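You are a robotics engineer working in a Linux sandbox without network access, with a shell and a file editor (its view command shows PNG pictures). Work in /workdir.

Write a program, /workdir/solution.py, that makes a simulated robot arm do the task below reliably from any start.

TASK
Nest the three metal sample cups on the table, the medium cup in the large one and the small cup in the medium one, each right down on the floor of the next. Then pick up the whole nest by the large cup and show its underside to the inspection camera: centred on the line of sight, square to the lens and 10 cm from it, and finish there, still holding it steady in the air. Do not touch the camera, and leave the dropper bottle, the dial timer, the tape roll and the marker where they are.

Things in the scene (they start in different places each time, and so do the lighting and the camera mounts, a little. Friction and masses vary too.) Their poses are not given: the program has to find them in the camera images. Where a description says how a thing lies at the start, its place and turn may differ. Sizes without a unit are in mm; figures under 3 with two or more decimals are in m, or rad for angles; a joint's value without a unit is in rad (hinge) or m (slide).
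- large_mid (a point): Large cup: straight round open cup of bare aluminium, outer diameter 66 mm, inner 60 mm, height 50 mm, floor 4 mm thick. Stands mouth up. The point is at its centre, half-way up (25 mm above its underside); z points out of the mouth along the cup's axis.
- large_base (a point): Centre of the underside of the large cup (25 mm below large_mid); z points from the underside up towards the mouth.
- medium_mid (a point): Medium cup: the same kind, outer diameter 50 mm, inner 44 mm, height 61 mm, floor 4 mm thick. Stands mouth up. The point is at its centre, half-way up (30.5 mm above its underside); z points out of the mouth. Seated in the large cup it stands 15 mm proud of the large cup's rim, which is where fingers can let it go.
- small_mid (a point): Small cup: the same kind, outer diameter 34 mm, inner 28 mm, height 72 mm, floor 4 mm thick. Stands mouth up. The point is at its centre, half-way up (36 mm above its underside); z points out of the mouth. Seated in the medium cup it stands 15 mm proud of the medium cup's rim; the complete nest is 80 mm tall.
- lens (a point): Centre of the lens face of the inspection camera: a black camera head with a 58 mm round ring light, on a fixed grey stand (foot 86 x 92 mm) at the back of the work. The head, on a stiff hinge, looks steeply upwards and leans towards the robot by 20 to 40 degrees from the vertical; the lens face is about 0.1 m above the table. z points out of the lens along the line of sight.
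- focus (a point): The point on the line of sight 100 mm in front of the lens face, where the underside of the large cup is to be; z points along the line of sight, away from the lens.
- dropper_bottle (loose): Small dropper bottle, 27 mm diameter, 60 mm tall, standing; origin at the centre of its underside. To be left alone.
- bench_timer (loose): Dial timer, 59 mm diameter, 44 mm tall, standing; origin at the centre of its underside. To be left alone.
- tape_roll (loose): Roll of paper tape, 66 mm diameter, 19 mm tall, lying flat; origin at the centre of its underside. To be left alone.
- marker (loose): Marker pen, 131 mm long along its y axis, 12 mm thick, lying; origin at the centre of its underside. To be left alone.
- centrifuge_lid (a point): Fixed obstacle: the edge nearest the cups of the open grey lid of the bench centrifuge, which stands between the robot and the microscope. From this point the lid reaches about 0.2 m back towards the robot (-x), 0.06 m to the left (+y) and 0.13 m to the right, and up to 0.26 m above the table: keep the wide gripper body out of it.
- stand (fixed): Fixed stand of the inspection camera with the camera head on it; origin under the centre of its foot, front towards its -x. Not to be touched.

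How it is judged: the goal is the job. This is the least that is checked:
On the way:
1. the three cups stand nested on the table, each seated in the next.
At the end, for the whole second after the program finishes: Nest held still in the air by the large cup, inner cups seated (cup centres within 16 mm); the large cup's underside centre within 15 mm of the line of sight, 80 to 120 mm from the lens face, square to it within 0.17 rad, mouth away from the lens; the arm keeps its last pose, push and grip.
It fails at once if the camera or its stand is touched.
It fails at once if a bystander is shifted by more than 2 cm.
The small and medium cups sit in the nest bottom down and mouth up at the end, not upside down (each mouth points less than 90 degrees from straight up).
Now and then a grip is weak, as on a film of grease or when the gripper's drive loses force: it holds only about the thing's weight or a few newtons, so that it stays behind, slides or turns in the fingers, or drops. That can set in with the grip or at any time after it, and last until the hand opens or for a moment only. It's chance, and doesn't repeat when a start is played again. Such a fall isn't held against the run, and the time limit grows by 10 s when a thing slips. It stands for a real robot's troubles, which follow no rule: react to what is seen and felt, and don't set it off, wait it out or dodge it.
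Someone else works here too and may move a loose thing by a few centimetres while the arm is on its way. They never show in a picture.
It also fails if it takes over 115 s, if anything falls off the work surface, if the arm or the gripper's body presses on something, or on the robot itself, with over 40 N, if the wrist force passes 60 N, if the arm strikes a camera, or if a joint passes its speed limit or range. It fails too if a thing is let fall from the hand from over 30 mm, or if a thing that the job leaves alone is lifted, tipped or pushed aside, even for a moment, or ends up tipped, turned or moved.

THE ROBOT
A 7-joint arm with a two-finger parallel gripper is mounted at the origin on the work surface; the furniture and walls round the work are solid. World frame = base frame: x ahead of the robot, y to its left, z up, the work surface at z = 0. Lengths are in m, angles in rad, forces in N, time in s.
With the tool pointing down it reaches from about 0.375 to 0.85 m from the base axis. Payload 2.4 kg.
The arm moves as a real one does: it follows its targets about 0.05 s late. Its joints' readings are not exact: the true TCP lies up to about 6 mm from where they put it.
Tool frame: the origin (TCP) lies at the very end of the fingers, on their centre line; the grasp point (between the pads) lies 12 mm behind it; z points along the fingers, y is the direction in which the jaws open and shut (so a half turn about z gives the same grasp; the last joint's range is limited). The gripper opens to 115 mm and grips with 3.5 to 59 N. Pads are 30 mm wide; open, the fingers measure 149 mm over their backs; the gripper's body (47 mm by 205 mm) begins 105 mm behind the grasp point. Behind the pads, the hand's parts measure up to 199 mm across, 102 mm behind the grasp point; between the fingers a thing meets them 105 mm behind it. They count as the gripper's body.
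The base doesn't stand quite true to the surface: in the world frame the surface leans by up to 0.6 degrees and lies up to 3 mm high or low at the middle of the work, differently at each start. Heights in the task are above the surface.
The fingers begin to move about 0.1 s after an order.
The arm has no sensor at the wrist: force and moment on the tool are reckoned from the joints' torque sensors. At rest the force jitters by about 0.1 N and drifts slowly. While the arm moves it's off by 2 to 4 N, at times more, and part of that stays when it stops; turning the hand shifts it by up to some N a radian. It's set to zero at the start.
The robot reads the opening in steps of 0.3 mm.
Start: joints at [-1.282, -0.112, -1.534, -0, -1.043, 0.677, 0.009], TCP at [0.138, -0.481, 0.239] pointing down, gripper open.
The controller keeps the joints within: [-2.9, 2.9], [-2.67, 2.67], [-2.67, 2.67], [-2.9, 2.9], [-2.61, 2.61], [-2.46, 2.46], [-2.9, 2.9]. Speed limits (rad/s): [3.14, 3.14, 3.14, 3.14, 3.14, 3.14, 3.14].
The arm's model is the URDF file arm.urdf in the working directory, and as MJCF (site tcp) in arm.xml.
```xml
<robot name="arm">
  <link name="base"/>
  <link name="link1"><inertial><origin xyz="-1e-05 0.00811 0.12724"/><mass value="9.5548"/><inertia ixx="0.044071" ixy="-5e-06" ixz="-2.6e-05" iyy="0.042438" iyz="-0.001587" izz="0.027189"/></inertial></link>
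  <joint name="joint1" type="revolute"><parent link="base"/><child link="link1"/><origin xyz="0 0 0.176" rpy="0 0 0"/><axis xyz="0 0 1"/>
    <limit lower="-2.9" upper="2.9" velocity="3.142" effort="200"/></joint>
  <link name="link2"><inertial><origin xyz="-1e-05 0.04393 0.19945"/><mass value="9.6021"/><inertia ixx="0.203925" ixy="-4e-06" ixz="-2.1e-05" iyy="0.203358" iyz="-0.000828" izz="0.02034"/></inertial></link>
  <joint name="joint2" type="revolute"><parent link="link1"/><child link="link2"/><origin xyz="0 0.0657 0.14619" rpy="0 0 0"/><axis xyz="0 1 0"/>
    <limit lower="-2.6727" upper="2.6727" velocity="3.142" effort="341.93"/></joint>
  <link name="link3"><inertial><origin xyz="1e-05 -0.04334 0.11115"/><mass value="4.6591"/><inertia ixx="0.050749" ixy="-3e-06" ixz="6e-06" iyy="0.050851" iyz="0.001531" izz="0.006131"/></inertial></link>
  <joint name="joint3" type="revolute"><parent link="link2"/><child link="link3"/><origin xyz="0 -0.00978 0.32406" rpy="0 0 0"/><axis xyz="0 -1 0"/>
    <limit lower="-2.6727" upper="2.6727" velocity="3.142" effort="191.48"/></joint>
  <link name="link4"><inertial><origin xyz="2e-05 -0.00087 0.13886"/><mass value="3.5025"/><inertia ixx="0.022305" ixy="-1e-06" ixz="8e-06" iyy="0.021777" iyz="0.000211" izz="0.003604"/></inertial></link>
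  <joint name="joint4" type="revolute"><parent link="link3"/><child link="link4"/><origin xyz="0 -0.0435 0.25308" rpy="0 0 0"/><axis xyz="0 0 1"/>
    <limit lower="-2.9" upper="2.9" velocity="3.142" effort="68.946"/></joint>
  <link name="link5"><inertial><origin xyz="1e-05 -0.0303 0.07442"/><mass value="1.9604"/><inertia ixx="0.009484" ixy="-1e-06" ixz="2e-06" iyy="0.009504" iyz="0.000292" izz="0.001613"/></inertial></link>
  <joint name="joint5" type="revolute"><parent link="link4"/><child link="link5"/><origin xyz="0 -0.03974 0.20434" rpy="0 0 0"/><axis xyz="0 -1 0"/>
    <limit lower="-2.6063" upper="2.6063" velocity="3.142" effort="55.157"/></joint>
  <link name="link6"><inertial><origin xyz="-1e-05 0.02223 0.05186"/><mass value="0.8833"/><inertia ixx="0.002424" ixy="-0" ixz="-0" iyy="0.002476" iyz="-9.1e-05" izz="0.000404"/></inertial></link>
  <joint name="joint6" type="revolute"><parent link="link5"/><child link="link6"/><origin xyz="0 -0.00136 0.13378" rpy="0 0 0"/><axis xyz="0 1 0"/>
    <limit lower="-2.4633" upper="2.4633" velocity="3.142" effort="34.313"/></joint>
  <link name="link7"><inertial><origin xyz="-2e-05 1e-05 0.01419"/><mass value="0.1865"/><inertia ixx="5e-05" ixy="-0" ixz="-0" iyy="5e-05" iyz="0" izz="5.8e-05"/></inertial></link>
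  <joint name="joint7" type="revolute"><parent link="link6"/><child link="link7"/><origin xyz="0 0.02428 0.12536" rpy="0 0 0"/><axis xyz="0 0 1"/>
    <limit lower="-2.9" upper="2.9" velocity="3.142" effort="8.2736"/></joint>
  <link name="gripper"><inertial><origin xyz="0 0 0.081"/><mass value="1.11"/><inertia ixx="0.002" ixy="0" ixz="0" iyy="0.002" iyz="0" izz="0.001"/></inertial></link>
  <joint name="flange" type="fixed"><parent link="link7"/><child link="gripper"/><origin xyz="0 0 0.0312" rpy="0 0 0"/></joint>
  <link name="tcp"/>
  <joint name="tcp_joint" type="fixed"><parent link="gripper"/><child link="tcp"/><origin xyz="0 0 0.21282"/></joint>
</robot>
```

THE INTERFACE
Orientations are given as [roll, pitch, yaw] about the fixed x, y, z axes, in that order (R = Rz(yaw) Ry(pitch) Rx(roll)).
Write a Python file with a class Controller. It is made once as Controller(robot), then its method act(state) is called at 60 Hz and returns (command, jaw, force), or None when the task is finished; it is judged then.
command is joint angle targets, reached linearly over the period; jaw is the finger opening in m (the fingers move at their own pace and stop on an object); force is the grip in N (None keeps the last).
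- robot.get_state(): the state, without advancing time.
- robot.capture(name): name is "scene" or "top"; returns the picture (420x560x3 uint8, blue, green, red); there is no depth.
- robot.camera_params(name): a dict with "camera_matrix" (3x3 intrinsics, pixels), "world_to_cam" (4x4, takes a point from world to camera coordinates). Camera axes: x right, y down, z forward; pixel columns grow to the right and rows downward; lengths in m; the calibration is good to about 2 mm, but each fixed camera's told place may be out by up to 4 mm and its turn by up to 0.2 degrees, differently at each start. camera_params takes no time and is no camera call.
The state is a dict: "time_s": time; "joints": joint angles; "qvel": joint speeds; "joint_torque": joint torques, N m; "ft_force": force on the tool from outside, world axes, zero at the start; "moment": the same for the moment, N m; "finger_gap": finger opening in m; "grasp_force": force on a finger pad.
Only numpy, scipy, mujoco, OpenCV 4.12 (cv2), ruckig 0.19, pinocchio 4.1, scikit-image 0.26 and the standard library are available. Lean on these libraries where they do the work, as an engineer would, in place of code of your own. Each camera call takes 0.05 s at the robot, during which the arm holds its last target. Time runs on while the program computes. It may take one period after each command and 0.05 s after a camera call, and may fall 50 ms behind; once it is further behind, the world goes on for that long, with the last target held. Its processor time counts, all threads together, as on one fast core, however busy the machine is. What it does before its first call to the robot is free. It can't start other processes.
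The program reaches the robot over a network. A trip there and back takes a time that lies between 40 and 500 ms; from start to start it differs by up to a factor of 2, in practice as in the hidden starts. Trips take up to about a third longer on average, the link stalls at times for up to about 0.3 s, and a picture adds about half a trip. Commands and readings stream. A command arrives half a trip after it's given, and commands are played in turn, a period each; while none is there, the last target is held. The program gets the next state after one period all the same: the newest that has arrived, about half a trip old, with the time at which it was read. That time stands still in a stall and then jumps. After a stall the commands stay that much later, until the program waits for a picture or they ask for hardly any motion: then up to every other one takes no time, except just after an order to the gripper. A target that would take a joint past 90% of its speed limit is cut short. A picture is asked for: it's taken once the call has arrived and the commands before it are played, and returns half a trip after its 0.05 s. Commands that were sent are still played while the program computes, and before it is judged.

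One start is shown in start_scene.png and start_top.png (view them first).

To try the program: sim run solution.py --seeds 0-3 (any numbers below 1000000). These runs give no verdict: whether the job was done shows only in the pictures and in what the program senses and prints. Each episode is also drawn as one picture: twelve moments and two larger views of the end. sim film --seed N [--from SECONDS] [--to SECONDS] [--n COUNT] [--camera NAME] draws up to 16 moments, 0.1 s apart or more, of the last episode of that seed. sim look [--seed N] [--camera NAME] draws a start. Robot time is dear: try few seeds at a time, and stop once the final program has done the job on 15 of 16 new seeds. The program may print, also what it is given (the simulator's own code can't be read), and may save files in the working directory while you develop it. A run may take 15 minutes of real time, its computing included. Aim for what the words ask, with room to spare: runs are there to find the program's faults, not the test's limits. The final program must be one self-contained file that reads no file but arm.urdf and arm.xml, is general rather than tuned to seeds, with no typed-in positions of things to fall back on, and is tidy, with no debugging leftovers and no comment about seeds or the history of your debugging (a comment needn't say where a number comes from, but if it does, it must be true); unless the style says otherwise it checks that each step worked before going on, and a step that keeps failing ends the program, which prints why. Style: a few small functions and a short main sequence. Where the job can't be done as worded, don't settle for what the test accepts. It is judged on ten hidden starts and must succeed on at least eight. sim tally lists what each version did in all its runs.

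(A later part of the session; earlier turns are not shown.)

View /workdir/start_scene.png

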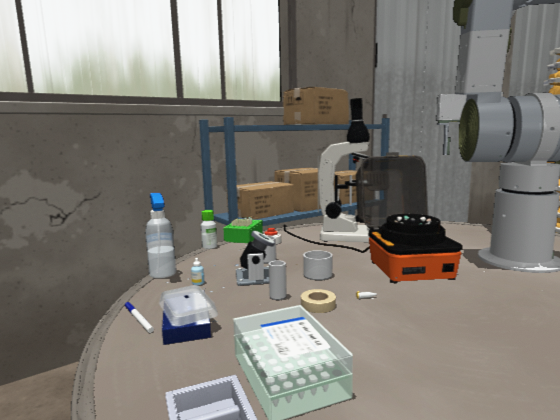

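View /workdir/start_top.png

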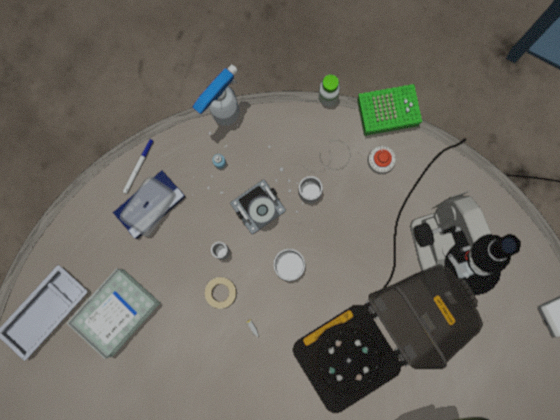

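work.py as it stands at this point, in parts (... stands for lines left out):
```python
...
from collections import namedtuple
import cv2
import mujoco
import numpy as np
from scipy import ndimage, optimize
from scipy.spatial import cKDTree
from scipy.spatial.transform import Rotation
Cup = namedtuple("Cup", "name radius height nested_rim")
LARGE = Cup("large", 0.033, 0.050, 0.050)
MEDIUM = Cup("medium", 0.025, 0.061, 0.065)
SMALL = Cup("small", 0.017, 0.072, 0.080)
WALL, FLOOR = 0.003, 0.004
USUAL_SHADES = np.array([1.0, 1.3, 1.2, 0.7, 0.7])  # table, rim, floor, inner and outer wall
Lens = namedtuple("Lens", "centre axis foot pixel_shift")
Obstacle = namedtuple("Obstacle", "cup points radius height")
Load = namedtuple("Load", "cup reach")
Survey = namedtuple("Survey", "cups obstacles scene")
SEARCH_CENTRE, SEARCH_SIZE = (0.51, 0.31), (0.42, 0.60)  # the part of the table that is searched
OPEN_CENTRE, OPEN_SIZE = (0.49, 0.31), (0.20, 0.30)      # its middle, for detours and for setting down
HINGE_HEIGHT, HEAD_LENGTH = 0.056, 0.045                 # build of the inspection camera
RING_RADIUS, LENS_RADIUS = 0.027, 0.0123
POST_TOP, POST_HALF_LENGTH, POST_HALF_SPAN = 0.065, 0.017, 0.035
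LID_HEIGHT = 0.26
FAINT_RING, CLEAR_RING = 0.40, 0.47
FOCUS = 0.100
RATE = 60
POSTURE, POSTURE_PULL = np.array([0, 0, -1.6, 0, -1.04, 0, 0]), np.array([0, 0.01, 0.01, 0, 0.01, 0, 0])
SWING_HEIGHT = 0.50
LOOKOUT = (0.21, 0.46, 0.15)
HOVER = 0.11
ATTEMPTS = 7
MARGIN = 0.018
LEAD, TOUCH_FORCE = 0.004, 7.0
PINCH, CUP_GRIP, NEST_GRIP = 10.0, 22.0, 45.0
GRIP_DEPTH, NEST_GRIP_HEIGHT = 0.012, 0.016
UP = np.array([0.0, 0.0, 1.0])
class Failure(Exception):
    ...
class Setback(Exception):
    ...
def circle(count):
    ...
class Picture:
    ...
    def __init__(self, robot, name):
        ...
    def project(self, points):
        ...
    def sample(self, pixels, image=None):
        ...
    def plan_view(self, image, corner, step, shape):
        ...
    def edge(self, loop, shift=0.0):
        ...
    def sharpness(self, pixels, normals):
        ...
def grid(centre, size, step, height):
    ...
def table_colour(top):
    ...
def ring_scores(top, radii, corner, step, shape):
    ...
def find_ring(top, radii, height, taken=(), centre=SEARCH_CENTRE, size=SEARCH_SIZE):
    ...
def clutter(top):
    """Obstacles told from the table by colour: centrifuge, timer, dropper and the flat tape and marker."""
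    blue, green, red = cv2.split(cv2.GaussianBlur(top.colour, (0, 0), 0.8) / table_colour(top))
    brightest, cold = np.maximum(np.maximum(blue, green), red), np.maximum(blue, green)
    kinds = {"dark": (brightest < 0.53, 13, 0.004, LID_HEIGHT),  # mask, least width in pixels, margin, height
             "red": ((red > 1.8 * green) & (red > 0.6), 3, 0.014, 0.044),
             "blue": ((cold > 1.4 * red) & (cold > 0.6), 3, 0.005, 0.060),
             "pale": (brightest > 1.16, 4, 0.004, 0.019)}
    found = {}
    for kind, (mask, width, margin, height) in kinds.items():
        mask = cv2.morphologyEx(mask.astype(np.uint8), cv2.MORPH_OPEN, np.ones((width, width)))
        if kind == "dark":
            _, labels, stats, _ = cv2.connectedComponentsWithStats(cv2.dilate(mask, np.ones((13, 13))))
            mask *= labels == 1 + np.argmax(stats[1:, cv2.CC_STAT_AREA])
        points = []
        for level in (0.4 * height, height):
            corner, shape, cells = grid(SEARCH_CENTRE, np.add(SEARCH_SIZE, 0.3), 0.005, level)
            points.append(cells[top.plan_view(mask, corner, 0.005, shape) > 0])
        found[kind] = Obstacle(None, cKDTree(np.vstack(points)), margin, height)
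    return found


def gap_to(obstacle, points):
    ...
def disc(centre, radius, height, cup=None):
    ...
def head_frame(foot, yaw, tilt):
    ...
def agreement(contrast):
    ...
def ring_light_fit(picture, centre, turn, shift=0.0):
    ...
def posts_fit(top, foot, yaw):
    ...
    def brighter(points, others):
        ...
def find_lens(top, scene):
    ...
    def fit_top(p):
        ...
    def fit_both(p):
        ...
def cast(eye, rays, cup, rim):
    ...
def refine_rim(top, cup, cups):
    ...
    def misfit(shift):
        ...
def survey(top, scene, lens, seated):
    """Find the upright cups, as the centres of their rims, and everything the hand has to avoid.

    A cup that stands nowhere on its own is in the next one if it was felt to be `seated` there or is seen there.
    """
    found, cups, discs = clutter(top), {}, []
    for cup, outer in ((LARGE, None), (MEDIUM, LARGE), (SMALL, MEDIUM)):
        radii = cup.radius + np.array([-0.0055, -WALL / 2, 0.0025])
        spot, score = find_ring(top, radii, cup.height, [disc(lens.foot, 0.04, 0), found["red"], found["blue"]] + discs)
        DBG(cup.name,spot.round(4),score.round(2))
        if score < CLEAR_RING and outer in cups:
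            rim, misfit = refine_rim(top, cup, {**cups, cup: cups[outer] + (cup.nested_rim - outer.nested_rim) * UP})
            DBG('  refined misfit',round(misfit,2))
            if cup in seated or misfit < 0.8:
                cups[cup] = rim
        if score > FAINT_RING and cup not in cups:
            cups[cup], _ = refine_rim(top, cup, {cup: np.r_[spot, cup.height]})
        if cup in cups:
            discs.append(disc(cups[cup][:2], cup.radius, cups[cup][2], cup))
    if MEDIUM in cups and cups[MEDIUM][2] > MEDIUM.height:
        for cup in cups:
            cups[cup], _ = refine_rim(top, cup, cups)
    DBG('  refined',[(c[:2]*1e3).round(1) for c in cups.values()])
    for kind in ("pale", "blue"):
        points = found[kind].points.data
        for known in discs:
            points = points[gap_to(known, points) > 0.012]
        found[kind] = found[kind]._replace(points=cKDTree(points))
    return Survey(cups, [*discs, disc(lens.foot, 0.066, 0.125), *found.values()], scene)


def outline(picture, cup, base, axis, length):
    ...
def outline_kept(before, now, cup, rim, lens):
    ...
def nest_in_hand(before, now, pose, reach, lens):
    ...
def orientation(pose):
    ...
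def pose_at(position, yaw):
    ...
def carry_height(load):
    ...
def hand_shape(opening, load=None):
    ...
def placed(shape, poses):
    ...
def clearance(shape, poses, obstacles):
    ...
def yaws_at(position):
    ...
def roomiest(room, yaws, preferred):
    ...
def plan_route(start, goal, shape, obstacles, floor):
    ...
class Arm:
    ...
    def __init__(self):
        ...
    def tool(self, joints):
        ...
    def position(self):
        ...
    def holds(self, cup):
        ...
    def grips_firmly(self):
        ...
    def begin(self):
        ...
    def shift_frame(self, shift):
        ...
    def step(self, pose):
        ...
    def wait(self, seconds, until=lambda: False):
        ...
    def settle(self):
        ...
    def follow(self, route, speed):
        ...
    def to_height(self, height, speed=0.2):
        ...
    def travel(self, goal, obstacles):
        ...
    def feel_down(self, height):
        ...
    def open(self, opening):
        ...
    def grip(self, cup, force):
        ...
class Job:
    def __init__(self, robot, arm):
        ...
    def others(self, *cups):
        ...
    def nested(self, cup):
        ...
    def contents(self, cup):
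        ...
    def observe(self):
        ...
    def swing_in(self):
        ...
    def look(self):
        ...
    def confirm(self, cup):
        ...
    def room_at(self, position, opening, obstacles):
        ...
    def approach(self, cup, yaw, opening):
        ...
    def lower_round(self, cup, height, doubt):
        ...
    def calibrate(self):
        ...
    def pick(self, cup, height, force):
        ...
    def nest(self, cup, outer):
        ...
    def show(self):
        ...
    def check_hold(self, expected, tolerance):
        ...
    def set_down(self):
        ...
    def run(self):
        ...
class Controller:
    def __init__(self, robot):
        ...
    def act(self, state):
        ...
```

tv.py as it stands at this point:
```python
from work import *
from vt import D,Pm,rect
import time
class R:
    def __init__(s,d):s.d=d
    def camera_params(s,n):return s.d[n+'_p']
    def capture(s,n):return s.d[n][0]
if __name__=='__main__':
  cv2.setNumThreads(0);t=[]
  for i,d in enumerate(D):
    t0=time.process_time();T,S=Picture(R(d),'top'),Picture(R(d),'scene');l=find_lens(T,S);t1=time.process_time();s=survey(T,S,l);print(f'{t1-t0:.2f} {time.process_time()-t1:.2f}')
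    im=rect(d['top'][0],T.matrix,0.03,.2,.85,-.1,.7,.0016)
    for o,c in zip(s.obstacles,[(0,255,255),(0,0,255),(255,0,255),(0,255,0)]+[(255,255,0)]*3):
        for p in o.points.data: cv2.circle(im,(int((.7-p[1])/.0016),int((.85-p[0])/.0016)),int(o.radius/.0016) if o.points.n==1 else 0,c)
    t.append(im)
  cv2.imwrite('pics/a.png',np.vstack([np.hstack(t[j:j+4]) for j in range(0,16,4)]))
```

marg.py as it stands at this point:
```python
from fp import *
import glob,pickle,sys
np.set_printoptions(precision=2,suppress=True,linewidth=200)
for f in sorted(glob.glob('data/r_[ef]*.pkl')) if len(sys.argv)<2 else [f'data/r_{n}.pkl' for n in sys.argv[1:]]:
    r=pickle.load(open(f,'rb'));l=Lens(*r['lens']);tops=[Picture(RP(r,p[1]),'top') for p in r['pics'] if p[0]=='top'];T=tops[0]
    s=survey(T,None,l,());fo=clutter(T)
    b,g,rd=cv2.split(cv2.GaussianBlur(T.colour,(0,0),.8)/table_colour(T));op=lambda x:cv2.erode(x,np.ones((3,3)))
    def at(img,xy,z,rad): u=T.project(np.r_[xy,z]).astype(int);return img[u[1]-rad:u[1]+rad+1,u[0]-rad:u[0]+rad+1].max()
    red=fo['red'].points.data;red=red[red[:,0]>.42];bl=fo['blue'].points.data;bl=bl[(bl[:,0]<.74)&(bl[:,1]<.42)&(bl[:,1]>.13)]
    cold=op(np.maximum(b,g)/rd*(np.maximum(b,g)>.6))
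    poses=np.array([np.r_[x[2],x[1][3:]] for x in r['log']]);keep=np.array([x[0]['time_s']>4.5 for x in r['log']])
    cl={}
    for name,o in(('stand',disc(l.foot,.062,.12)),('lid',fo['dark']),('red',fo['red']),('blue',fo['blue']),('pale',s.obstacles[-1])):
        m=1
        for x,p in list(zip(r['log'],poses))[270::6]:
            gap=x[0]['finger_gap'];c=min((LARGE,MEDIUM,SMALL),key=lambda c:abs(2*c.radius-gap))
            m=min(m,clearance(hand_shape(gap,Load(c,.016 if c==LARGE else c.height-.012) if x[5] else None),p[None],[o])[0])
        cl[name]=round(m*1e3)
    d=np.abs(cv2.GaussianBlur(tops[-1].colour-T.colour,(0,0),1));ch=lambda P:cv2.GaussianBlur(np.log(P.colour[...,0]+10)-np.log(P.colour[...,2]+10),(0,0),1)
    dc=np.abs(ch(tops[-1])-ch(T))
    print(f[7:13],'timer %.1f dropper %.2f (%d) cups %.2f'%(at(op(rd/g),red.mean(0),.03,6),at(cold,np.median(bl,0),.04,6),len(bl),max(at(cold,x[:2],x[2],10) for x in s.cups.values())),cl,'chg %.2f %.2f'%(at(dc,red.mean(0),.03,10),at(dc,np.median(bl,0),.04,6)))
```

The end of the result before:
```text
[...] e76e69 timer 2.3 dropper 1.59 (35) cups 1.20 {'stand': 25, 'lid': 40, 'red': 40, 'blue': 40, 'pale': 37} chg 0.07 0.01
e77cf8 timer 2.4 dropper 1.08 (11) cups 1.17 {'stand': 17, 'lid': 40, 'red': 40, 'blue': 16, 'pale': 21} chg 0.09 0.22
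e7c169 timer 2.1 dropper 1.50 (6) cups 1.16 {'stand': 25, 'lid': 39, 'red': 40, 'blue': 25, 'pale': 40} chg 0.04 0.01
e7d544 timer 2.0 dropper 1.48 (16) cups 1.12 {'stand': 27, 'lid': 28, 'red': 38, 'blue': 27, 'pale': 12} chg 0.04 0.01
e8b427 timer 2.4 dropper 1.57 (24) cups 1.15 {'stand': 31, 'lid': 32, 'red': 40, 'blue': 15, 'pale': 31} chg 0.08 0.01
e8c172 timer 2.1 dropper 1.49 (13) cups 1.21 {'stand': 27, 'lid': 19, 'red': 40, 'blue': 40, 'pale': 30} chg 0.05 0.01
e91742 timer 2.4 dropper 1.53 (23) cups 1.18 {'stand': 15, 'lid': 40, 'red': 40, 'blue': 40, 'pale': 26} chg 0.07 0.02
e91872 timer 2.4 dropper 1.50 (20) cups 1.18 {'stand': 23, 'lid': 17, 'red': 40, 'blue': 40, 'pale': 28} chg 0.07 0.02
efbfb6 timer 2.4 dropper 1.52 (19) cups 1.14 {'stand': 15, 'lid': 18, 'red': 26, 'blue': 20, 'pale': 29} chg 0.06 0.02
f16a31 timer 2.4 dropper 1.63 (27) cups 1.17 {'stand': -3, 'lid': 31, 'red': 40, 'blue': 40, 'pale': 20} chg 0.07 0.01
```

```bash
cd /workdir; python3 - <<'E'
s=open('/workdir/work.py').read()
def rep(a,b):
    global s
    assert s.count(a)==1,a
    s=s.replace(a,b)
rep('red > 1.8 * green','red > 1.55 * green')
rep('(cold > 1.4 * red) & (cold > 0.6), 3, 0.005','(cold > 1.33 * red) & (cold > 0.6), 3, 0.007')
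rep('disc(lens.foot, 0.066, 0.125), *found','*stand_obstacles(lens), *found')
rep('def cast(','''def stand_obstacles(lens):
    """The stand's flat foot, and above it the ring light, the head and the hinge knobs."""
    front = lens.axis[:2] / np.linalg.norm(lens.axis[:2])
    knobs = [lens.foot - 0.012 * front + side * 0.016 * front[::-1] * [1, -1] for side in (-1, 1)]
    return [disc(lens.foot, 0.065, 0.010), Obstacle(None, cKDTree([lens.centre[:2], *knobs]), 0.040, 0.125)]


def cast(''')
open('/workdir/work.py','w').write(s)
E
sed -i "s/('stand',disc(l.foot,.062,.12))/('stand',stand_obstacles(l)[1])/" marg.py; python3 marg.py e487ad f16a31 e36f91 e77cf8 e7c169; python3 - <<'E'
import re
s=open('/workdir/tv.py').read().replace('survey(T,S,l)','survey(T,S,l,())').replace("zip(s.obstacles,[(0,255,255),(0,0,255),(255,0,255),(0,255,0)]+[(255,255,0)]*3)","zip(s.obstacles,[(255,255,0)]*3+[(0,255,255)]*2+[(0,0,255),(0,128,255),(255,0,255),(0,255,0)])").replace("o.points.n==1","o.points.n<=3")
open('/workdir/tv.py','w').write(s)
E
python3 tv.py | tail -3; cat work.py
```

View /workdir/pics/a.png

```text
e487ad timer 2.2 dropper 1.58 (35) cups 1.23 {'stand': 6, 'lid': 27, 'red': 40, 'blue': 3, 'pale': 21} chg 0.08 0.01
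f16a31 timer 2.4 dropper 1.63 (38) cups 1.17 {'stand': 3, 'lid': 31, 'red': 40, 'blue': 40, 'pale': 20} chg 0.07 0.01
e36f91 timer 2.5 dropper 1.99 (63) cups 1.18 {'stand': 10, 'lid': 21, 'red': 40, 'blue': 21, 'pale': 12} chg 0.05 0.10
e77cf8 timer 2.4 dropper 1.08 (20) cups 1.17 {'stand': 20, 'lid': 40, 'red': 40, 'blue': 11, 'pale': 21} chg 0.09 0.22
e7c169 timer 2.1 dropper 1.50 (20) cups 1.16 {'stand': 20, 'lid': 39, 'red': 40, 'blue': 25, 'pale': 40} chg 0.04 0.01
small [0.5348 0.3652] 0.71
  refined [array([447.4, 368. ]), array([517.3, 128.6]), array([532.9, 364.9])]
0.33 0.41
"""Nest three cups and show the underside of the nest to the inspection camera.

All planning is done in the frame of the top camera, with z above the table; `Arm.offset`, measured
on the large cup, turns that into the arm's own frame. A pose is (x, y, z, yaw, lean_x, lean_y): the
hand points down, is turned by yaw and then leant by the rotation vector (lean_x, lean_y, 0).
Everything that moves the arm is a generator that yields once per control period.
"""
from collections import namedtuple

import cv2
import mujoco
import numpy as np
from scipy import ndimage, optimize
from scipy.spatial import cKDTree
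from scipy.spatial.transform import Rotation

Cup = namedtuple("Cup", "name radius height nested_rim")
LARGE = Cup("large", 0.033, 0.050, 0.050)
MEDIUM = Cup("medium", 0.025, 0.061, 0.065)
SMALL = Cup("small", 0.017, 0.072, 0.080)
WALL, FLOOR = 0.003, 0.004
USUAL_SHADES = np.array([1.0, 1.3, 1.2, 0.7, 0.7])  # table, rim, floor, inner and outer wall

Lens = namedtuple("Lens", "centre axis foot pixel_shift")
Obstacle = namedtuple("Obstacle", "cup points radius height")
Load = namedtuple("Load", "cup reach")
Survey = namedtuple("Survey", "cups obstacles scene")

SEARCH_CENTRE, SEARCH_SIZE = (0.51, 0.31), (0.42, 0.60)  # the part of the table that is searched
OPEN_CENTRE, OPEN_SIZE = (0.49, 0.31), (0.20, 0.30)      # its middle, for detours and for setting down
HINGE_HEIGHT, HEAD_LENGTH = 0.056, 0.045                 # build of the inspection camera
RING_RADIUS, LENS_RADIUS = 0.027, 0.0123
POST_TOP, POST_HALF_LENGTH, POST_HALF_SPAN = 0.065, 0.017, 0.035
LID_HEIGHT = 0.26
FAINT_RING, CLEAR_RING = 0.40, 0.47
FOCUS = 0.100

RATE = 60
POSTURE, POSTURE_PULL = np.array([0, 0, -1.6, 0, -1.04, 0, 0]), np.array([0, 0.01, 0.01, 0, 0.01, 0, 0])
SWING_HEIGHT = 0.50
LOOKOUT = (0.21, 0.46, 0.15)
HOVER = 0.11
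ATTEMPTS = 7
MARGIN = 0.018
LEAD, TOUCH_FORCE = 0.004, 7.0
PINCH, CUP_GRIP, NEST_GRIP = 10.0, 22.0, 45.0
GRIP_DEPTH, NEST_GRIP_HEIGHT = 0.012, 0.016
UP = np.array([0.0, 0.0, 1.0])


class Failure(Exception):
    """The job cannot go on."""


class Setback(Exception):
    """A step went wrong and can be tried again."""


def circle(count):
    angles = np.linspace(0, 2 * np.pi, count, endpoint=False)
    return np.c_[np.cos(angles), np.sin(angles), np.zeros(count)]


# ---------------------------------------------------------------- seeing

class Picture:
    """A camera picture with its calibration."""

    def __init__(self, robot, name):
        params = robot.camera_params(name)
        self.matrix = params["camera_matrix"] @ params["world_to_cam"][:3]
        self.eye = -np.linalg.solve(self.matrix[:, :3], self.matrix[:, 3])
        self.colour = robot.capture(name).astype(np.float32)
        self.grey = cv2.GaussianBlur(self.colour[..., 0], (0, 0), 0.5)  # metal stands out best in blue

    def project(self, points):
        pixels = points @ self.matrix[:, :3].T + self.matrix[:, 3]
        return pixels[..., :2] / pixels[..., 2:]

    def sample(self, pixels, image=None):
        image = self.grey if image is None else image
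        return ndimage.map_coordinates(image, [pixels[..., 1], pixels[..., 0]], order=1, mode="nearest")

    def plan_view(self, image, corner, step, shape):
        """The image on a level grid whose cell [i, j] lies at corner + step * (i, j, 0)."""
        to_world = np.array([[0, step, corner[0]], [step, 0, corner[1]], [0, 0, corner[2]], [0, 0, 1]])
        return cv2.warpPerspective(image, self.matrix @ to_world, shape[::-1],
                                   flags=cv2.INTER_LINEAR | cv2.WARP_INVERSE_MAP)

    def edge(self, loop, shift=0.0):
        """By how much each point of a closed loop, seen from above, is brighter inside than outside."""
        pixels = self.project(loop) + shift
        normal = (np.roll(pixels, -1, -2) - np.roll(pixels, 1, -2))[..., ::-1] * [-1, 1]
        normal *= 0.7 / np.linalg.norm(normal, axis=-1, keepdims=True)
        return self.sample(pixels - normal) - self.sample(pixels + normal)

    def sharpness(self, pixels, normals):
        """How clear an edge there is in brightness or in tint, which outlasts shadows: 0 to 1."""
        blue, _, red = cv2.split(np.log(self.colour + 10))
        steps = [self.sample(pixels + 0.6 * normals, image) - self.sample(pixels - 0.6 * normals, image)
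                 for image in (blue, 4 * cv2.GaussianBlur(blue - red, (0, 0), 0.6))]
        return np.tanh(np.hypot(*steps) / 0.2)


def grid(centre, size, step, height):
    """Corner, shape and (x, y) of the cells of a level grid."""
    shape = tuple(int(round(side / step)) + 1 for side in size)
    corner = np.r_[np.subtract(centre, np.divide(size, 2)), height]
    return corner, shape, corner[:2] + step * np.indices(shape).transpose(1, 2, 0)


def table_colour(top):
    corner, shape, _ = grid(SEARCH_CENTRE, SEARCH_SIZE, 0.01, 0.0)
    return np.median(top.plan_view(top.colour, corner, 0.01, shape), axis=(0, 1))


def ring_scores(top, radii, corner, step, shape):
    """How much each cell looks like the centre of a bright ring (at most 1); radii: inside, on, outside."""
    image, total = np.log(top.grey / table_colour(top)[0] + 0.5), 0
    for direction in circle(24):
        inside, on, outside = (top.plan_view(image, corner + r * direction, step, shape) for r in radii)
        total = total + (on > 0.05) * (0.6 * np.tanh((on - outside) / 0.1) + 0.4 * np.tanh((on - inside) / 0.1))
    return total / 24


def find_ring(top, radii, height, taken=(), centre=SEARCH_CENTRE, size=SEARCH_SIZE):
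    """Centre and score of the best bright ring that does not lie on one of the `taken` things."""
    corner, shape, cells = grid(centre, size, 0.002, height)
    scores = ring_scores(top, radii, corner, 0.002, shape)
    peaks = scores == ndimage.maximum_filter(scores, 5)
    cells, scores = cells[peaks], scores[peaks]
    for thing in taken:
        scores[gap_to(thing, cells) < radii[1] - 0.008] = -1
    corner, shape, cells = grid(cells[scores.argmax()], (0.004, 0.004), 0.0002, height)
    scores = ring_scores(top, radii, corner, 0.0002, shape)
    return cells.reshape(-1, 2)[scores.argmax()], scores.max()


def clutter(top):
    """Obstacles told from the table by colour: centrifuge, timer, dropper and the flat tape and marker."""
    blue, green, red = cv2.split(cv2.GaussianBlur(top.colour, (0, 0), 0.8) / table_colour(top))
    brightest, cold = np.maximum(np.maximum(blue, green), red), np.maximum(blue, green)
    kinds = {"dark": (brightest < 0.53, 13, 0.004, LID_HEIGHT),  # mask, least width in pixels, margin, height
             "red": ((red > 1.55 * green) & (red > 0.6), 3, 0.014, 0.044),
             "blue": ((cold > 1.33 * red) & (cold > 0.6), 3, 0.007, 0.060),
             "pale": (brightest > 1.16, 4, 0.004, 0.019)}
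    found = {}
    for kind, (mask, width, margin, height) in kinds.items():
        mask = cv2.morphologyEx(mask.astype(np.uint8), cv2.MORPH_OPEN, np.ones((width, width)))
        if kind == "dark":
            _, labels, stats, _ = cv2.connectedComponentsWithStats(cv2.dilate(mask, np.ones((13, 13))))
            mask *= labels == 1 + np.argmax(stats[1:, cv2.CC_STAT_AREA])
        points = []
        for level in (0.4 * height, height):
            corner, shape, cells = grid(SEARCH_CENTRE, np.add(SEARCH_SIZE, 0.3), 0.005, level)
            points.append(cells[top.plan_view(mask, corner, 0.005, shape) > 0])
        found[kind] = Obstacle(None, cKDTree(np.vstack(points)), margin, height)
    return found


def gap_to(obstacle, points):
    """Level distance from points to an obstacle, counted up to 0.1 m."""
    distance, _ = obstacle.points.query(points[..., :2], distance_upper_bound=0.1 + obstacle.radius)
    return np.minimum(distance - obstacle.radius, 0.1)


def disc(centre, radius, height, cup=None):
    return Obstacle(cup, cKDTree([centre]), radius, height)


def head_frame(foot, yaw, tilt):
    turn = Rotation.from_euler("yz", [-tilt, yaw]).as_matrix()
    return np.r_[foot, HINGE_HEIGHT] + HEAD_LENGTH * turn[:, 2], turn


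def agreement(contrast):
    return np.tanh(contrast / 60).mean(axis=-1)


def ring_light_fit(picture, centre, turn, shift=0.0):
    loop = circle(40) @ turn.T
    return (2 * agreement(picture.edge(centre + RING_RADIUS * loop, shift))
            - agreement(picture.edge(centre + LENS_RADIUS * loop, shift)))


def posts_fit(top, foot, yaw):
    """How well two bright bars lie where the tops of the stand's posts would be."""
    ahead, left = np.array([[np.cos(yaw), np.sin(yaw), 0], [-np.sin(yaw), np.cos(yaw), 0]])
    middles = np.r_[foot, POST_TOP] + POST_HALF_SPAN * np.array([left, -left])
    bars = (middles + np.linspace(-0.012, 0.012, 7)[:, None, None] * ahead).reshape(-1, 3)

    def brighter(points, others):
        return agreement(top.sample(top.project(points)) - top.sample(top.project(others)))

    sides = sum(brighter(bars, bars + side * 0.005 * left) for side in (-1, 1))
    ends = sum(brighter(middles + end * (POST_HALF_LENGTH - 0.0015) * ahead,
                        middles + end * (POST_HALF_LENGTH + 0.0015) * ahead) for end in (-1, 1))
    return sides + ends / 4


def find_lens(top, scene):
    """Fit the stand and its hinged head to both pictures; the scene picture may be shifted against the top."""
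    found = clutter(top)
    spot, _ = find_ring(top, (0.0105, 0.0165, 0.031), HINGE_HEIGHT + 0.87 * HEAD_LENGTH, [found["red"], found["blue"]])

    def fit_top(p):
        return ring_light_fit(top, *head_frame(p[:2], p[2], p[3])) + posts_fit(top, p[:2], p[2])

    def fit_both(p):
        return fit_top(p) + ring_light_fit(scene, *head_frame(p[:2], p[2], p[3]), p[4:])

    guess = max((np.r_[spot + HEAD_LENGTH * np.sin(tilt) * np.array([np.cos(yaw), np.sin(yaw)]), yaw, tilt]
                 for yaw in np.arange(-0.8, 1.3, 0.06) for tilt in np.radians([21, 25.5, 30, 34.5, 39])), key=fit_top)
    shifts = np.indices((15, 15)).reshape(2, -1).T - 7.0
    scores = ring_light_fit(scene, *head_frame(guess[:2], guess[2], guess[3]), shifts[:, None])
    guess = np.r_[guess, shifts[scores.argmax()]]
    simplex = np.vstack([guess, guess + np.diag([0.001, 0.001, 0.04, 0.04, 0.5, 0.5])])
    best = optimize.minimize(lambda p: -fit_both(p), guess, method="Nelder-Mead",
                             options={"initial_simplex": simplex, "xatol": 2e-3, "fatol": 1e-3})
    if -best.fun < 4.0 or not np.radians(16) < best.x[3] < np.radians(44):
        raise Failure("the inspection camera was not found")
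    centre, turn = head_frame(best.x[:2], best.x[2], best.x[3])
    DBG('lens',best.x[:2].round(4),np.degrees(best.x[2:4]).round(1),best.x[4:].round(1),round(-best.fun,2),best.nfev)
    return Lens(centre, turn[:, 2], best.x[:2], best.x[4:])


def stand_obstacles(lens):
    """The stand's flat foot, and above it the ring light, the head and the hinge knobs."""
    front = lens.axis[:2] / np.linalg.norm(lens.axis[:2])
    knobs = [lens.foot - 0.012 * front + side * 0.016 * front[::-1] * [1, -1] for side in (-1, 1)]
    return [disc(lens.foot, 0.065, 0.010), Obstacle(None, cKDTree([lens.centre[:2], *knobs]), 0.040, 0.125)]


def cast(eye, rays, cup, rim):
    """Height at which each ray meets an upright cup, and on what: 0 nothing, 1 rim, 2 floor, 3 and 4 wall."""
    at_rim = eye[:2] + rays * (rim[2] - eye[2]) - rim[:2]
    a, b, c = np.sum(rays ** 2, axis=-1) + 1e-9, np.sum(at_rim * rays, axis=-1), np.sum(at_rim ** 2, axis=-1)
    inner, outer, depth = (cup.radius - WALL) ** 2, cup.radius ** 2, cup.height - FLOOR
    with np.errstate(invalid="ignore"):
        leaves, enters = (b + np.sqrt(b * b - a * (c - inner))) / a, (b - np.sqrt(b * b - a * (c - outer))) / a
    cases = [(c < inner) & (leaves < depth), c < inner, c < outer, (enters > 0) & (enters < cup.height)]
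    return rim[2] - np.select(cases, [leaves, depth, 0, enters], 1), np.select(cases, [3, 2, 1, 4], 0)


def refine_rim(top, cup, cups):
    """Shift a drawing of the cup until it matches the picture round its rim, the shading being fitted too.

    Returns the rim's centre, and the misfit as a share of that of a drawing without the cup.
    """
    rim, half = cups[cup], int(cup.radius / 0.002) + 7
    left, upper = top.project(rim).round().astype(int) - half
    v, u = (np.indices((6 * half, 6 * half)) - 1) / 3  # three rays to a pixel's width
    rays = np.stack([u + left, v + upper, np.ones_like(u)], axis=-1) @ np.linalg.inv(top.matrix[:, :3]).T
    rays = rays[..., :2] / rays[..., 2:]
    spoke = (top.eye[:2] + rays[1::3, 1::3] * (rim[2] - top.eye[2]) - rim[:2]) @ [1, 1j]
    band = np.abs(np.abs(spoke) - cup.radius + WALL / 2) < 0.006
    angle = np.angle(spoke[band])
    waves = np.c_[np.ones_like(angle), np.cos(angle), np.sin(angle), np.cos(2 * angle), np.sin(2 * angle)]
    seen = top.colour[upper:upper + 2 * half, left:left + 2 * half, 0][band] / table_colour(top)[0]
    behind = [cast(top.eye, rays, other, cups[other]) for other in cups if other != cup]

    def misfit(shift):
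        heights, kinds = np.swapaxes(behind + [cast(top.eye, rays, cup, rim + np.r_[shift, 0])], 0, 1)
        kind = np.take_along_axis(kinds, heights.argmax(axis=0)[None], axis=0)[0].astype(int)
        cover = cv2.GaussianBlur(np.eye(5, dtype=np.float32)[kind], (0, 0), 2.1)[1::3, 1::3][band]
        basis = np.hstack([cover[:, [k]] * waves[:, :terms] for k, terms in enumerate((5, 1, 5, 3, 3))])
        rest = seen - cover @ USUAL_SHADES
        return rest @ rest - rest @ basis @ np.linalg.solve(basis.T @ basis + 0.3 * np.eye(17), basis.T @ rest)

    start = min([np.zeros(2), *(0.0035 * circle(6)[:, :2])], key=misfit)
    best = optimize.minimize(misfit, start, method="Nelder-Mead",
                             options={"initial_simplex": start + 0.001 * np.eye(3, 2), "xatol": 1.5e-4, "fatol": 1.0})
    return rim + np.r_[best.x, 0], best.fun / misfit([1.0, 1.0])


def survey(top, scene, lens, seated):
    """Find the upright cups, as the centres of their rims, and everything the hand has to avoid.

    A cup that stands nowhere on its own is in the next one if it was felt to be `seated` there or is seen there.
    """
    found, cups, discs = clutter(top), {}, []
    for cup, outer in ((LARGE, None), (MEDIUM, LARGE), (SMALL, MEDIUM)):
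        radii = cup.radius + np.array([-0.0055, -WALL / 2, 0.0025])
< truncated lines 292-469 >
...lf.load.cup):
            cup, self.load, self.carrying = self.load.cup, None, False
            raise Setback(f"the {cup.name} cup slipped out of the fingers")
        if self.carrying and not self.grips_firmly():
            self.carrying = False
            raise Setback(f"the grip on the {self.load.cup.name} cup has gone weak")

    def wait(self, seconds, until=lambda: False):
        for _ in range(int(seconds * RATE)):
            if until():
                return
            yield from self.step(self.pose)

    def settle(self):
        yield from self.wait(1.0, lambda: np.linalg.norm(self.position() - self.pose[:3]) < 0.0015)

    def follow(self, route, speed):
        """Run through a list of poses, starting and stopping gently and rounding the corners."""
        route = np.vstack([self.pose, route])
        way = np.r_[0, np.cumsum(np.linalg.norm(np.diff(route, axis=0) * [1, 1, 1, 0.23, 0.2, 0.2], axis=1) + 1e-9)]
        share = np.linspace(0, 1, int(RATE * (0.25 + way[-1] / speed)))
        travelled = way[-1] * np.pad(share ** 2 * (3 - 2 * share), 4, mode="edge")
        poses = np.column_stack([np.interp(travelled, way, column) for column in route.T])
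        for pose in ndimage.gaussian_filter1d(poses, 2.5, axis=0, mode="nearest"):
            yield from self.step(pose)
        yield from self.step(route[-1])

    def to_height(self, height, speed=0.2):
        yield from self.follow([np.r_[self.pose[:2], height, self.pose[3:]]], speed)

    def travel(self, goal, obstacles):
        shape = hand_shape(2 * self.load.cup.radius if self.load else self.jaw, self.load)
        floor, speed = (carry_height(self.load), 0.18) if self.load else (HOVER, 0.35)
        yield from self.follow(plan_route(self.pose, goal, shape, obstacles, floor), speed)

    def feel_down(self, height):
        """Go down to a height, or until something is felt; returns whether it was.

        The target never leads the arm by more than LEAD, which bounds the force however late the readings are.
        """
        yield from self.wait(0.8, lambda: abs(self.position()[2] - self.pose[2]) < LEAD)
        unloaded, lowest, since = self.state["ft_force"][2], np.inf, 0.0
        while True:
            reached, pose = self.position()[2], self.pose.copy()
            if reached < lowest - 0.0005:
                lowest, since = reached, self.state["time_s"]
            if self.state["ft_force"][2] - unloaded > TOUCH_FORCE or self.state["time_s"] - since > 1.2:
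                pose[2] = reached
                yield from self.step(pose)
                return True
            if reached < height + 0.0015:
                return False
            pose[2] = min(pose[2], max(pose[2] - 0.03 / RATE, reached - LEAD, height))
            yield from self.step(pose)

    def open(self, opening):
        self.jaw, self.load = opening, None
        yield from self.wait(1.5, lambda: abs(self.state["finger_gap"] - opening) < 0.004)

    def grip(self, cup, force):
        self.jaw, self.force = 0.0, force
        yield from self.wait(2.0, lambda: self.state["finger_gap"] < 2 * cup.radius + 0.002)
        yield from self.wait(0.25)
        if not self.holds(cup):
            raise Setback(f"the fingers did not close on the {cup.name} cup")
        self.load = Load(cup, self.pose[2])


# ---------------------------------------------------------------- the job

class Job:
    def __init__(self, robot, arm):
        self.robot, self.arm = robot, arm
        self.lens = self.seen = self.doubted = None
        self.seated = set()

    def others(self, *cups):
        return [thing for thing in self.seen.obstacles if thing.cup not in cups]

    def nested(self, cup):
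        return self.seen.cups[cup][2] > cup.height + 0.001

    def contents(self, cup):
        """The cup and those that stand in it."""
        return [other for other, rim in self.seen.cups.items()
                if other.radius <= cup.radius and np.linalg.norm(rim[:2] - self.seen.cups[cup][:2]) < cup.radius]

    def observe(self):
        top, scene = Picture(self.robot, "top"), Picture(self.robot, "scene")
        self.lens = self.lens or find_lens(top, scene)
        self.seen = survey(top, scene, self.lens, self.seated)
        for cup in (LARGE, MEDIUM, SMALL):
            if cup not in self.seen.cups:
                raise Failure(f"the {cup.name} cup is not to be seen standing upright")
        self.seated = set(filter(self.nested, self.seated))

    def swing_in(self):
        """Swing high over the microscope to the cups."""
        x, y, _, yaw = self.arm.pose[:4]
        start, end = np.arctan2(y, x), np.arctan2(*SEARCH_CENTRE[::-1])
        arc = [pose_at((np.hypot(x, y) * np.cos(a), np.hypot(x, y) * np.sin(a), SWING_HEIGHT), yaw + a - start)
               for a in np.linspace(start, end, 20)]
        yield from self.arm.follow(arc + [pose_at(np.r_[arc[-1][:2], 0.25], arc[-1][3])], 0.42)

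    def look(self):
        """Move the arm out of both cameras' way and find everything anew."""
        yield from self.arm.to_height(max(self.arm.pose[2], HOVER))
        yield from self.arm.travel(pose_at(LOOKOUT, np.clip(self.arm.pose[3], -0.5, 2.5)), self.seen.obstacles)
        self.observe()

    def confirm(self, cup):
        """With the hand above it, check from the side that a cup is still where it was last seen."""
        rim, doubted, self.doubted = self.seen.cups[cup], self.doubted, None
        kept = outline_kept(self.seen.scene, Picture(self.robot, "scene"), cup, rim, self.lens)
        DBG('kept',cup.name,round(kept,2))
        if kept < 0.7 and (doubted is None or np.linalg.norm(doubted - rim) > 0.003):
            self.doubted = rim
            raise Setback(f"the {cup.name} cup seems to have been moved")

    def room_at(self, position, opening, obstacles):
        yaws = yaws_at(position)
        return clearance(hand_shape(opening), np.array([pose_at(position, yaw) for yaw in yaws]), obstacles), yaws

    def approach(self, cup, yaw, opening):
        self.arm.jaw = opening
        yield from self.arm.travel(pose_at(np.r_[self.seen.cups[cup][:2], HOVER], yaw), self.seen.obstacles)
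        self.confirm(cup)

    def lower_round(self, cup, height, doubt):
        """Bring the open fingers down round a cup, feeling the way from `doubt` above to `doubt` below its rims."""
        arm, rim = self.arm, self.seen.cups[cup]
        yield from arm.to_height(max(self.seen.cups[each][2] for each in self.contents(cup)) + doubt)
        if (yield from arm.feel_down(rim[2] - doubt)):
            raise Setback(f"a finger came down on something at the {cup.name} cup")
        yield from arm.to_height(height, 0.1)
        yield from arm.settle()

    def calibrate(self):
        """Centre the large cup under the hand with two crosswise pinches, touch its rim, and see where it is."""
        arm, spot, opening = self.arm, np.r_[self.seen.cups[LARGE][:2], 0.032], 2 * LARGE.radius + 0.032
        room, yaws = self.room_at(spot, opening, self.others(LARGE))
        quarter = np.searchsorted(yaws, yaws[0] + 1.57)
        yaw = yaws[roomiest(np.minimum(room[:-quarter], room[quarter:]), yaws[:-quarter], arm.pose[3] - np.pi / 4)]
        DBG('calib room',np.minimum(room[:-quarter], room[quarter:]).max().round(3),yaw.round(2))
        yield from self.approach(LARGE, yaw, opening)
        yield from self.lower_round(LARGE, spot[2], 0.010)
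        yield from arm.grip(LARGE, PINCH)
        yield from arm.open(opening)
        yield from arm.to_height(HOVER)
        yield from arm.travel(pose_at(arm.pose[:3], yaw + np.pi / 2), self.others(LARGE))
        yield from self.lower_round(LARGE, spot[2], 0.010)
        yield from arm.grip(LARGE, PINCH)
        centred = arm.position()[:2]
        yield from arm.open(2 * LARGE.radius + 0.012)
        yield from arm.to_height(LARGE.height + 0.013)
        yield from arm.settle()
        yield from arm.open(2 * LARGE.radius - 0.016)
        if not (yield from arm.feel_down(LARGE.height - 0.014)):
            raise Setback("the large cup's rim was not felt")
        rim_error = arm.pose[2] - LARGE.height
        yield from self.look()
        shift = np.r_[centred - self.seen.cups[LARGE][:2], rim_error]
        DBG('offset',(shift*1e3).round(1))
        if np.linalg.norm(shift[:2]) > 0.016:
            raise Setback("the large cup is not where the fingers left it")
        arm.shift_frame(shift)

    def pick(self, cup, height, force):
        arm, opening = self.arm, 2 * cup.radius + 0.026
        room, yaws = self.room_at(np.r_[self.seen.cups[cup][:2], height], opening, self.others(*self.contents(cup)))
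        DBG('pick room',room.max().round(3))
        yield from self.approach(cup, yaws[roomiest(room, yaws, arm.pose[3])], opening)
        yield from self.lower_round(cup, height, 0.007)
        yield from arm.grip(cup, force)
        if not arm.grips_firmly():
            print(f"The grip on the {cup.name} cup is weak: gripping again.")
            yield from arm.open(2 * cup.radius + 0.012)
            yield from arm.grip(cup, force)
        arm.carrying = True
        yield from arm.to_height(height + carry_height(arm.load), 0.08)
        yield from arm.settle()

    def nest(self, cup, outer):
        """Carry a cup over the next larger one and feel it down onto that one's floor."""
        arm, rim, opening = self.arm, self.seen.cups[outer], 2 * cup.radius + 0.014
        yield from self.pick(cup, cup.height - GRIP_DEPTH, CUP_GRIP)
        entry, seated = rim[2] + arm.load.reach, rim[2] - outer.height + FLOOR + arm.load.reach
        room, yaws = self.room_at(np.r_[rim[:2], seated], opening, self.others(LARGE, outer, *self.contents(cup)))
        yaw = yaws[roomiest(room, yaws, arm.pose[3])]
        yield from arm.travel(pose_at(np.r_[rim[:2], entry + MARGIN], yaw), self.others(*self.contents(cup)))
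        self.confirm(LARGE)
        arm.carrying = False  # from here on the nearest place to set it down is in the outer cup
        for nudge in [np.zeros(3), *(0.004 * circle(6)[[0, 3, 1, 4, 2, 5]])]:
            yield from arm.follow([pose_at(np.r_[rim[:2], entry + 0.012] + nudge, yaw)], 0.1)
            if not (yield from arm.feel_down(entry - 0.008)):
                break
            DBG('rim hit',round(arm.pose[2]-entry,4))
            yield from arm.to_height(entry + 0.012)
        else:
            raise Setback(f"the {cup.name} cup does not go into the {outer.name} one")
        yield from arm.to_height(seated + 0.014, 0.08)
        if not (yield from arm.feel_down(seated - 0.010)):
            raise Setback(f"the floor of the {outer.name} cup was not felt")
        self.seated.add(cup)
        DBG('seat',round(arm.pose[2]-seated,4))
        yield from arm.open(opening)
        yield from self.look()
        if not self.nested(cup):
            raise Setback(f"the {cup.name} cup did not end up in the {outer.name} one")

    def show(self):
        """Hold the nest with its underside at the camera's focus, and check it from the side."""
        arm, axis = self.arm, self.lens.axis
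        position = self.lens.centre + (FOCUS + NEST_GRIP_HEIGHT) * axis
        lean = np.cross(UP, axis)
        lean *= np.arccos(axis[2]) / np.linalg.norm(lean)
        yaws, obstacles = yaws_at(position), self.others(LARGE, MEDIUM, SMALL)
        poses = np.array([np.r_[position, yaw, lean[:2]] for yaw in yaws])
        room = clearance(hand_shape(2 * LARGE.radius), poses, obstacles)
        DBG('show room',room.max().round(3))
        yield from self.pick(LARGE, NEST_GRIP_HEIGHT, NEST_GRIP)
        yield from arm.travel(poses[roomiest(room, yaws, arm.pose[3])], obstacles)
        slide = yield from self.check_hold(0.0, 0.011)
        yield from arm.follow([arm.pose + np.r_[slide * axis, 0, 0, 0]], 0.05)
        yield from self.check_hold(slide, 0.005)

    def check_hold(self, expected, tolerance):
        arm = self.arm
        yield from arm.settle()
        slide, turn = nest_in_hand(self.seen.scene, Picture(self.robot, "scene"), arm.pose, arm.load.reach, self.lens)
        yield from arm.wait(0.1)
        DBG('hold',round(slide,3),round(turn,2),round(arm.state['grasp_force'],1))
        if abs(slide - expected) > tolerance or abs(turn) > 0.12:
            raise Setback("the nest has slid or turned in the fingers")
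        return slide

    def set_down(self):
        """Stand what is in the hand on the nearest free spot of the table and let go."""
        arm, load = self.arm, self.arm.load
        arm.carrying = False
        if load:
            obstacles = self.others(*self.contents(load.cup))
            spots = np.vstack([arm.pose[:2], grid(OPEN_CENTRE, OPEN_SIZE, 0.02, 0)[2].reshape(-1, 2)])
            poses = np.array([pose_at(np.r_[spot, load.reach], arm.pose[3]) for spot in spots])
            room = clearance(hand_shape(2 * load.cup.radius + 0.02, load), poses, obstacles)
            pose = poses[np.argmax(10 * np.minimum(room, 0.012) - np.linalg.norm(spots - arm.pose[:2], axis=1))]
            if np.linalg.norm(self.seen.cups[load.cup][:2] - arm.pose[:2]) > 0.001:
                yield from arm.travel(pose + np.r_[carry_height(load) * UP, 0, 0, 0], obstacles)
            yield from arm.to_height(min(arm.pose[2], load.reach + carry_height(load)))
            yield from arm.feel_down(load.reach - 0.005)
        elif arm.jaw == 0:
            self.seated.clear()
            yield from arm.wait(0.6)
            if arm.holds(MEDIUM) or arm.holds(SMALL):  # the fingers slid off one cup and caught the next
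                yield from arm.feel_down(max(arm.pose[2] - 0.03, LARGE.height))
        yield from arm.open(max(arm.jaw, arm.state["finger_gap"] + 0.014))

    def run(self):
        self.arm.begin()
        self.observe()
        yield from self.swing_in()
        for attempt in range(ATTEMPTS):
            try:
                if attempt:
                    yield from self.set_down()
                    yield from self.look()
                if not self.arm.offset.any():
                    yield from self.calibrate()
                for cup, outer in ((MEDIUM, LARGE), (SMALL, MEDIUM)):
                    if not self.nested(cup):
                        yield from self.nest(cup, outer)
                yield from self.show()
                print("Done: the nest is held at the camera's focus.")
                return
            except Setback as why:
                print(f"Setback at {self.arm.state['time_s']:.0f} s: {why}.")
        raise Failure("too many setbacks")


class Controller:
    def __init__(self, robot):
        self.arm = Arm()
        self.job = Job(robot, self.arm)
        self.steps = self.job.run()

    def act(self, state):
        self.arm.state = state
        try:
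            next(self.steps)
        except StopIteration:
            return None
        except Failure as why:
            print(f"Stopped: {why}.")
            return None
        return self.arm.joints, self.arm.jaw, self.arm.force
```

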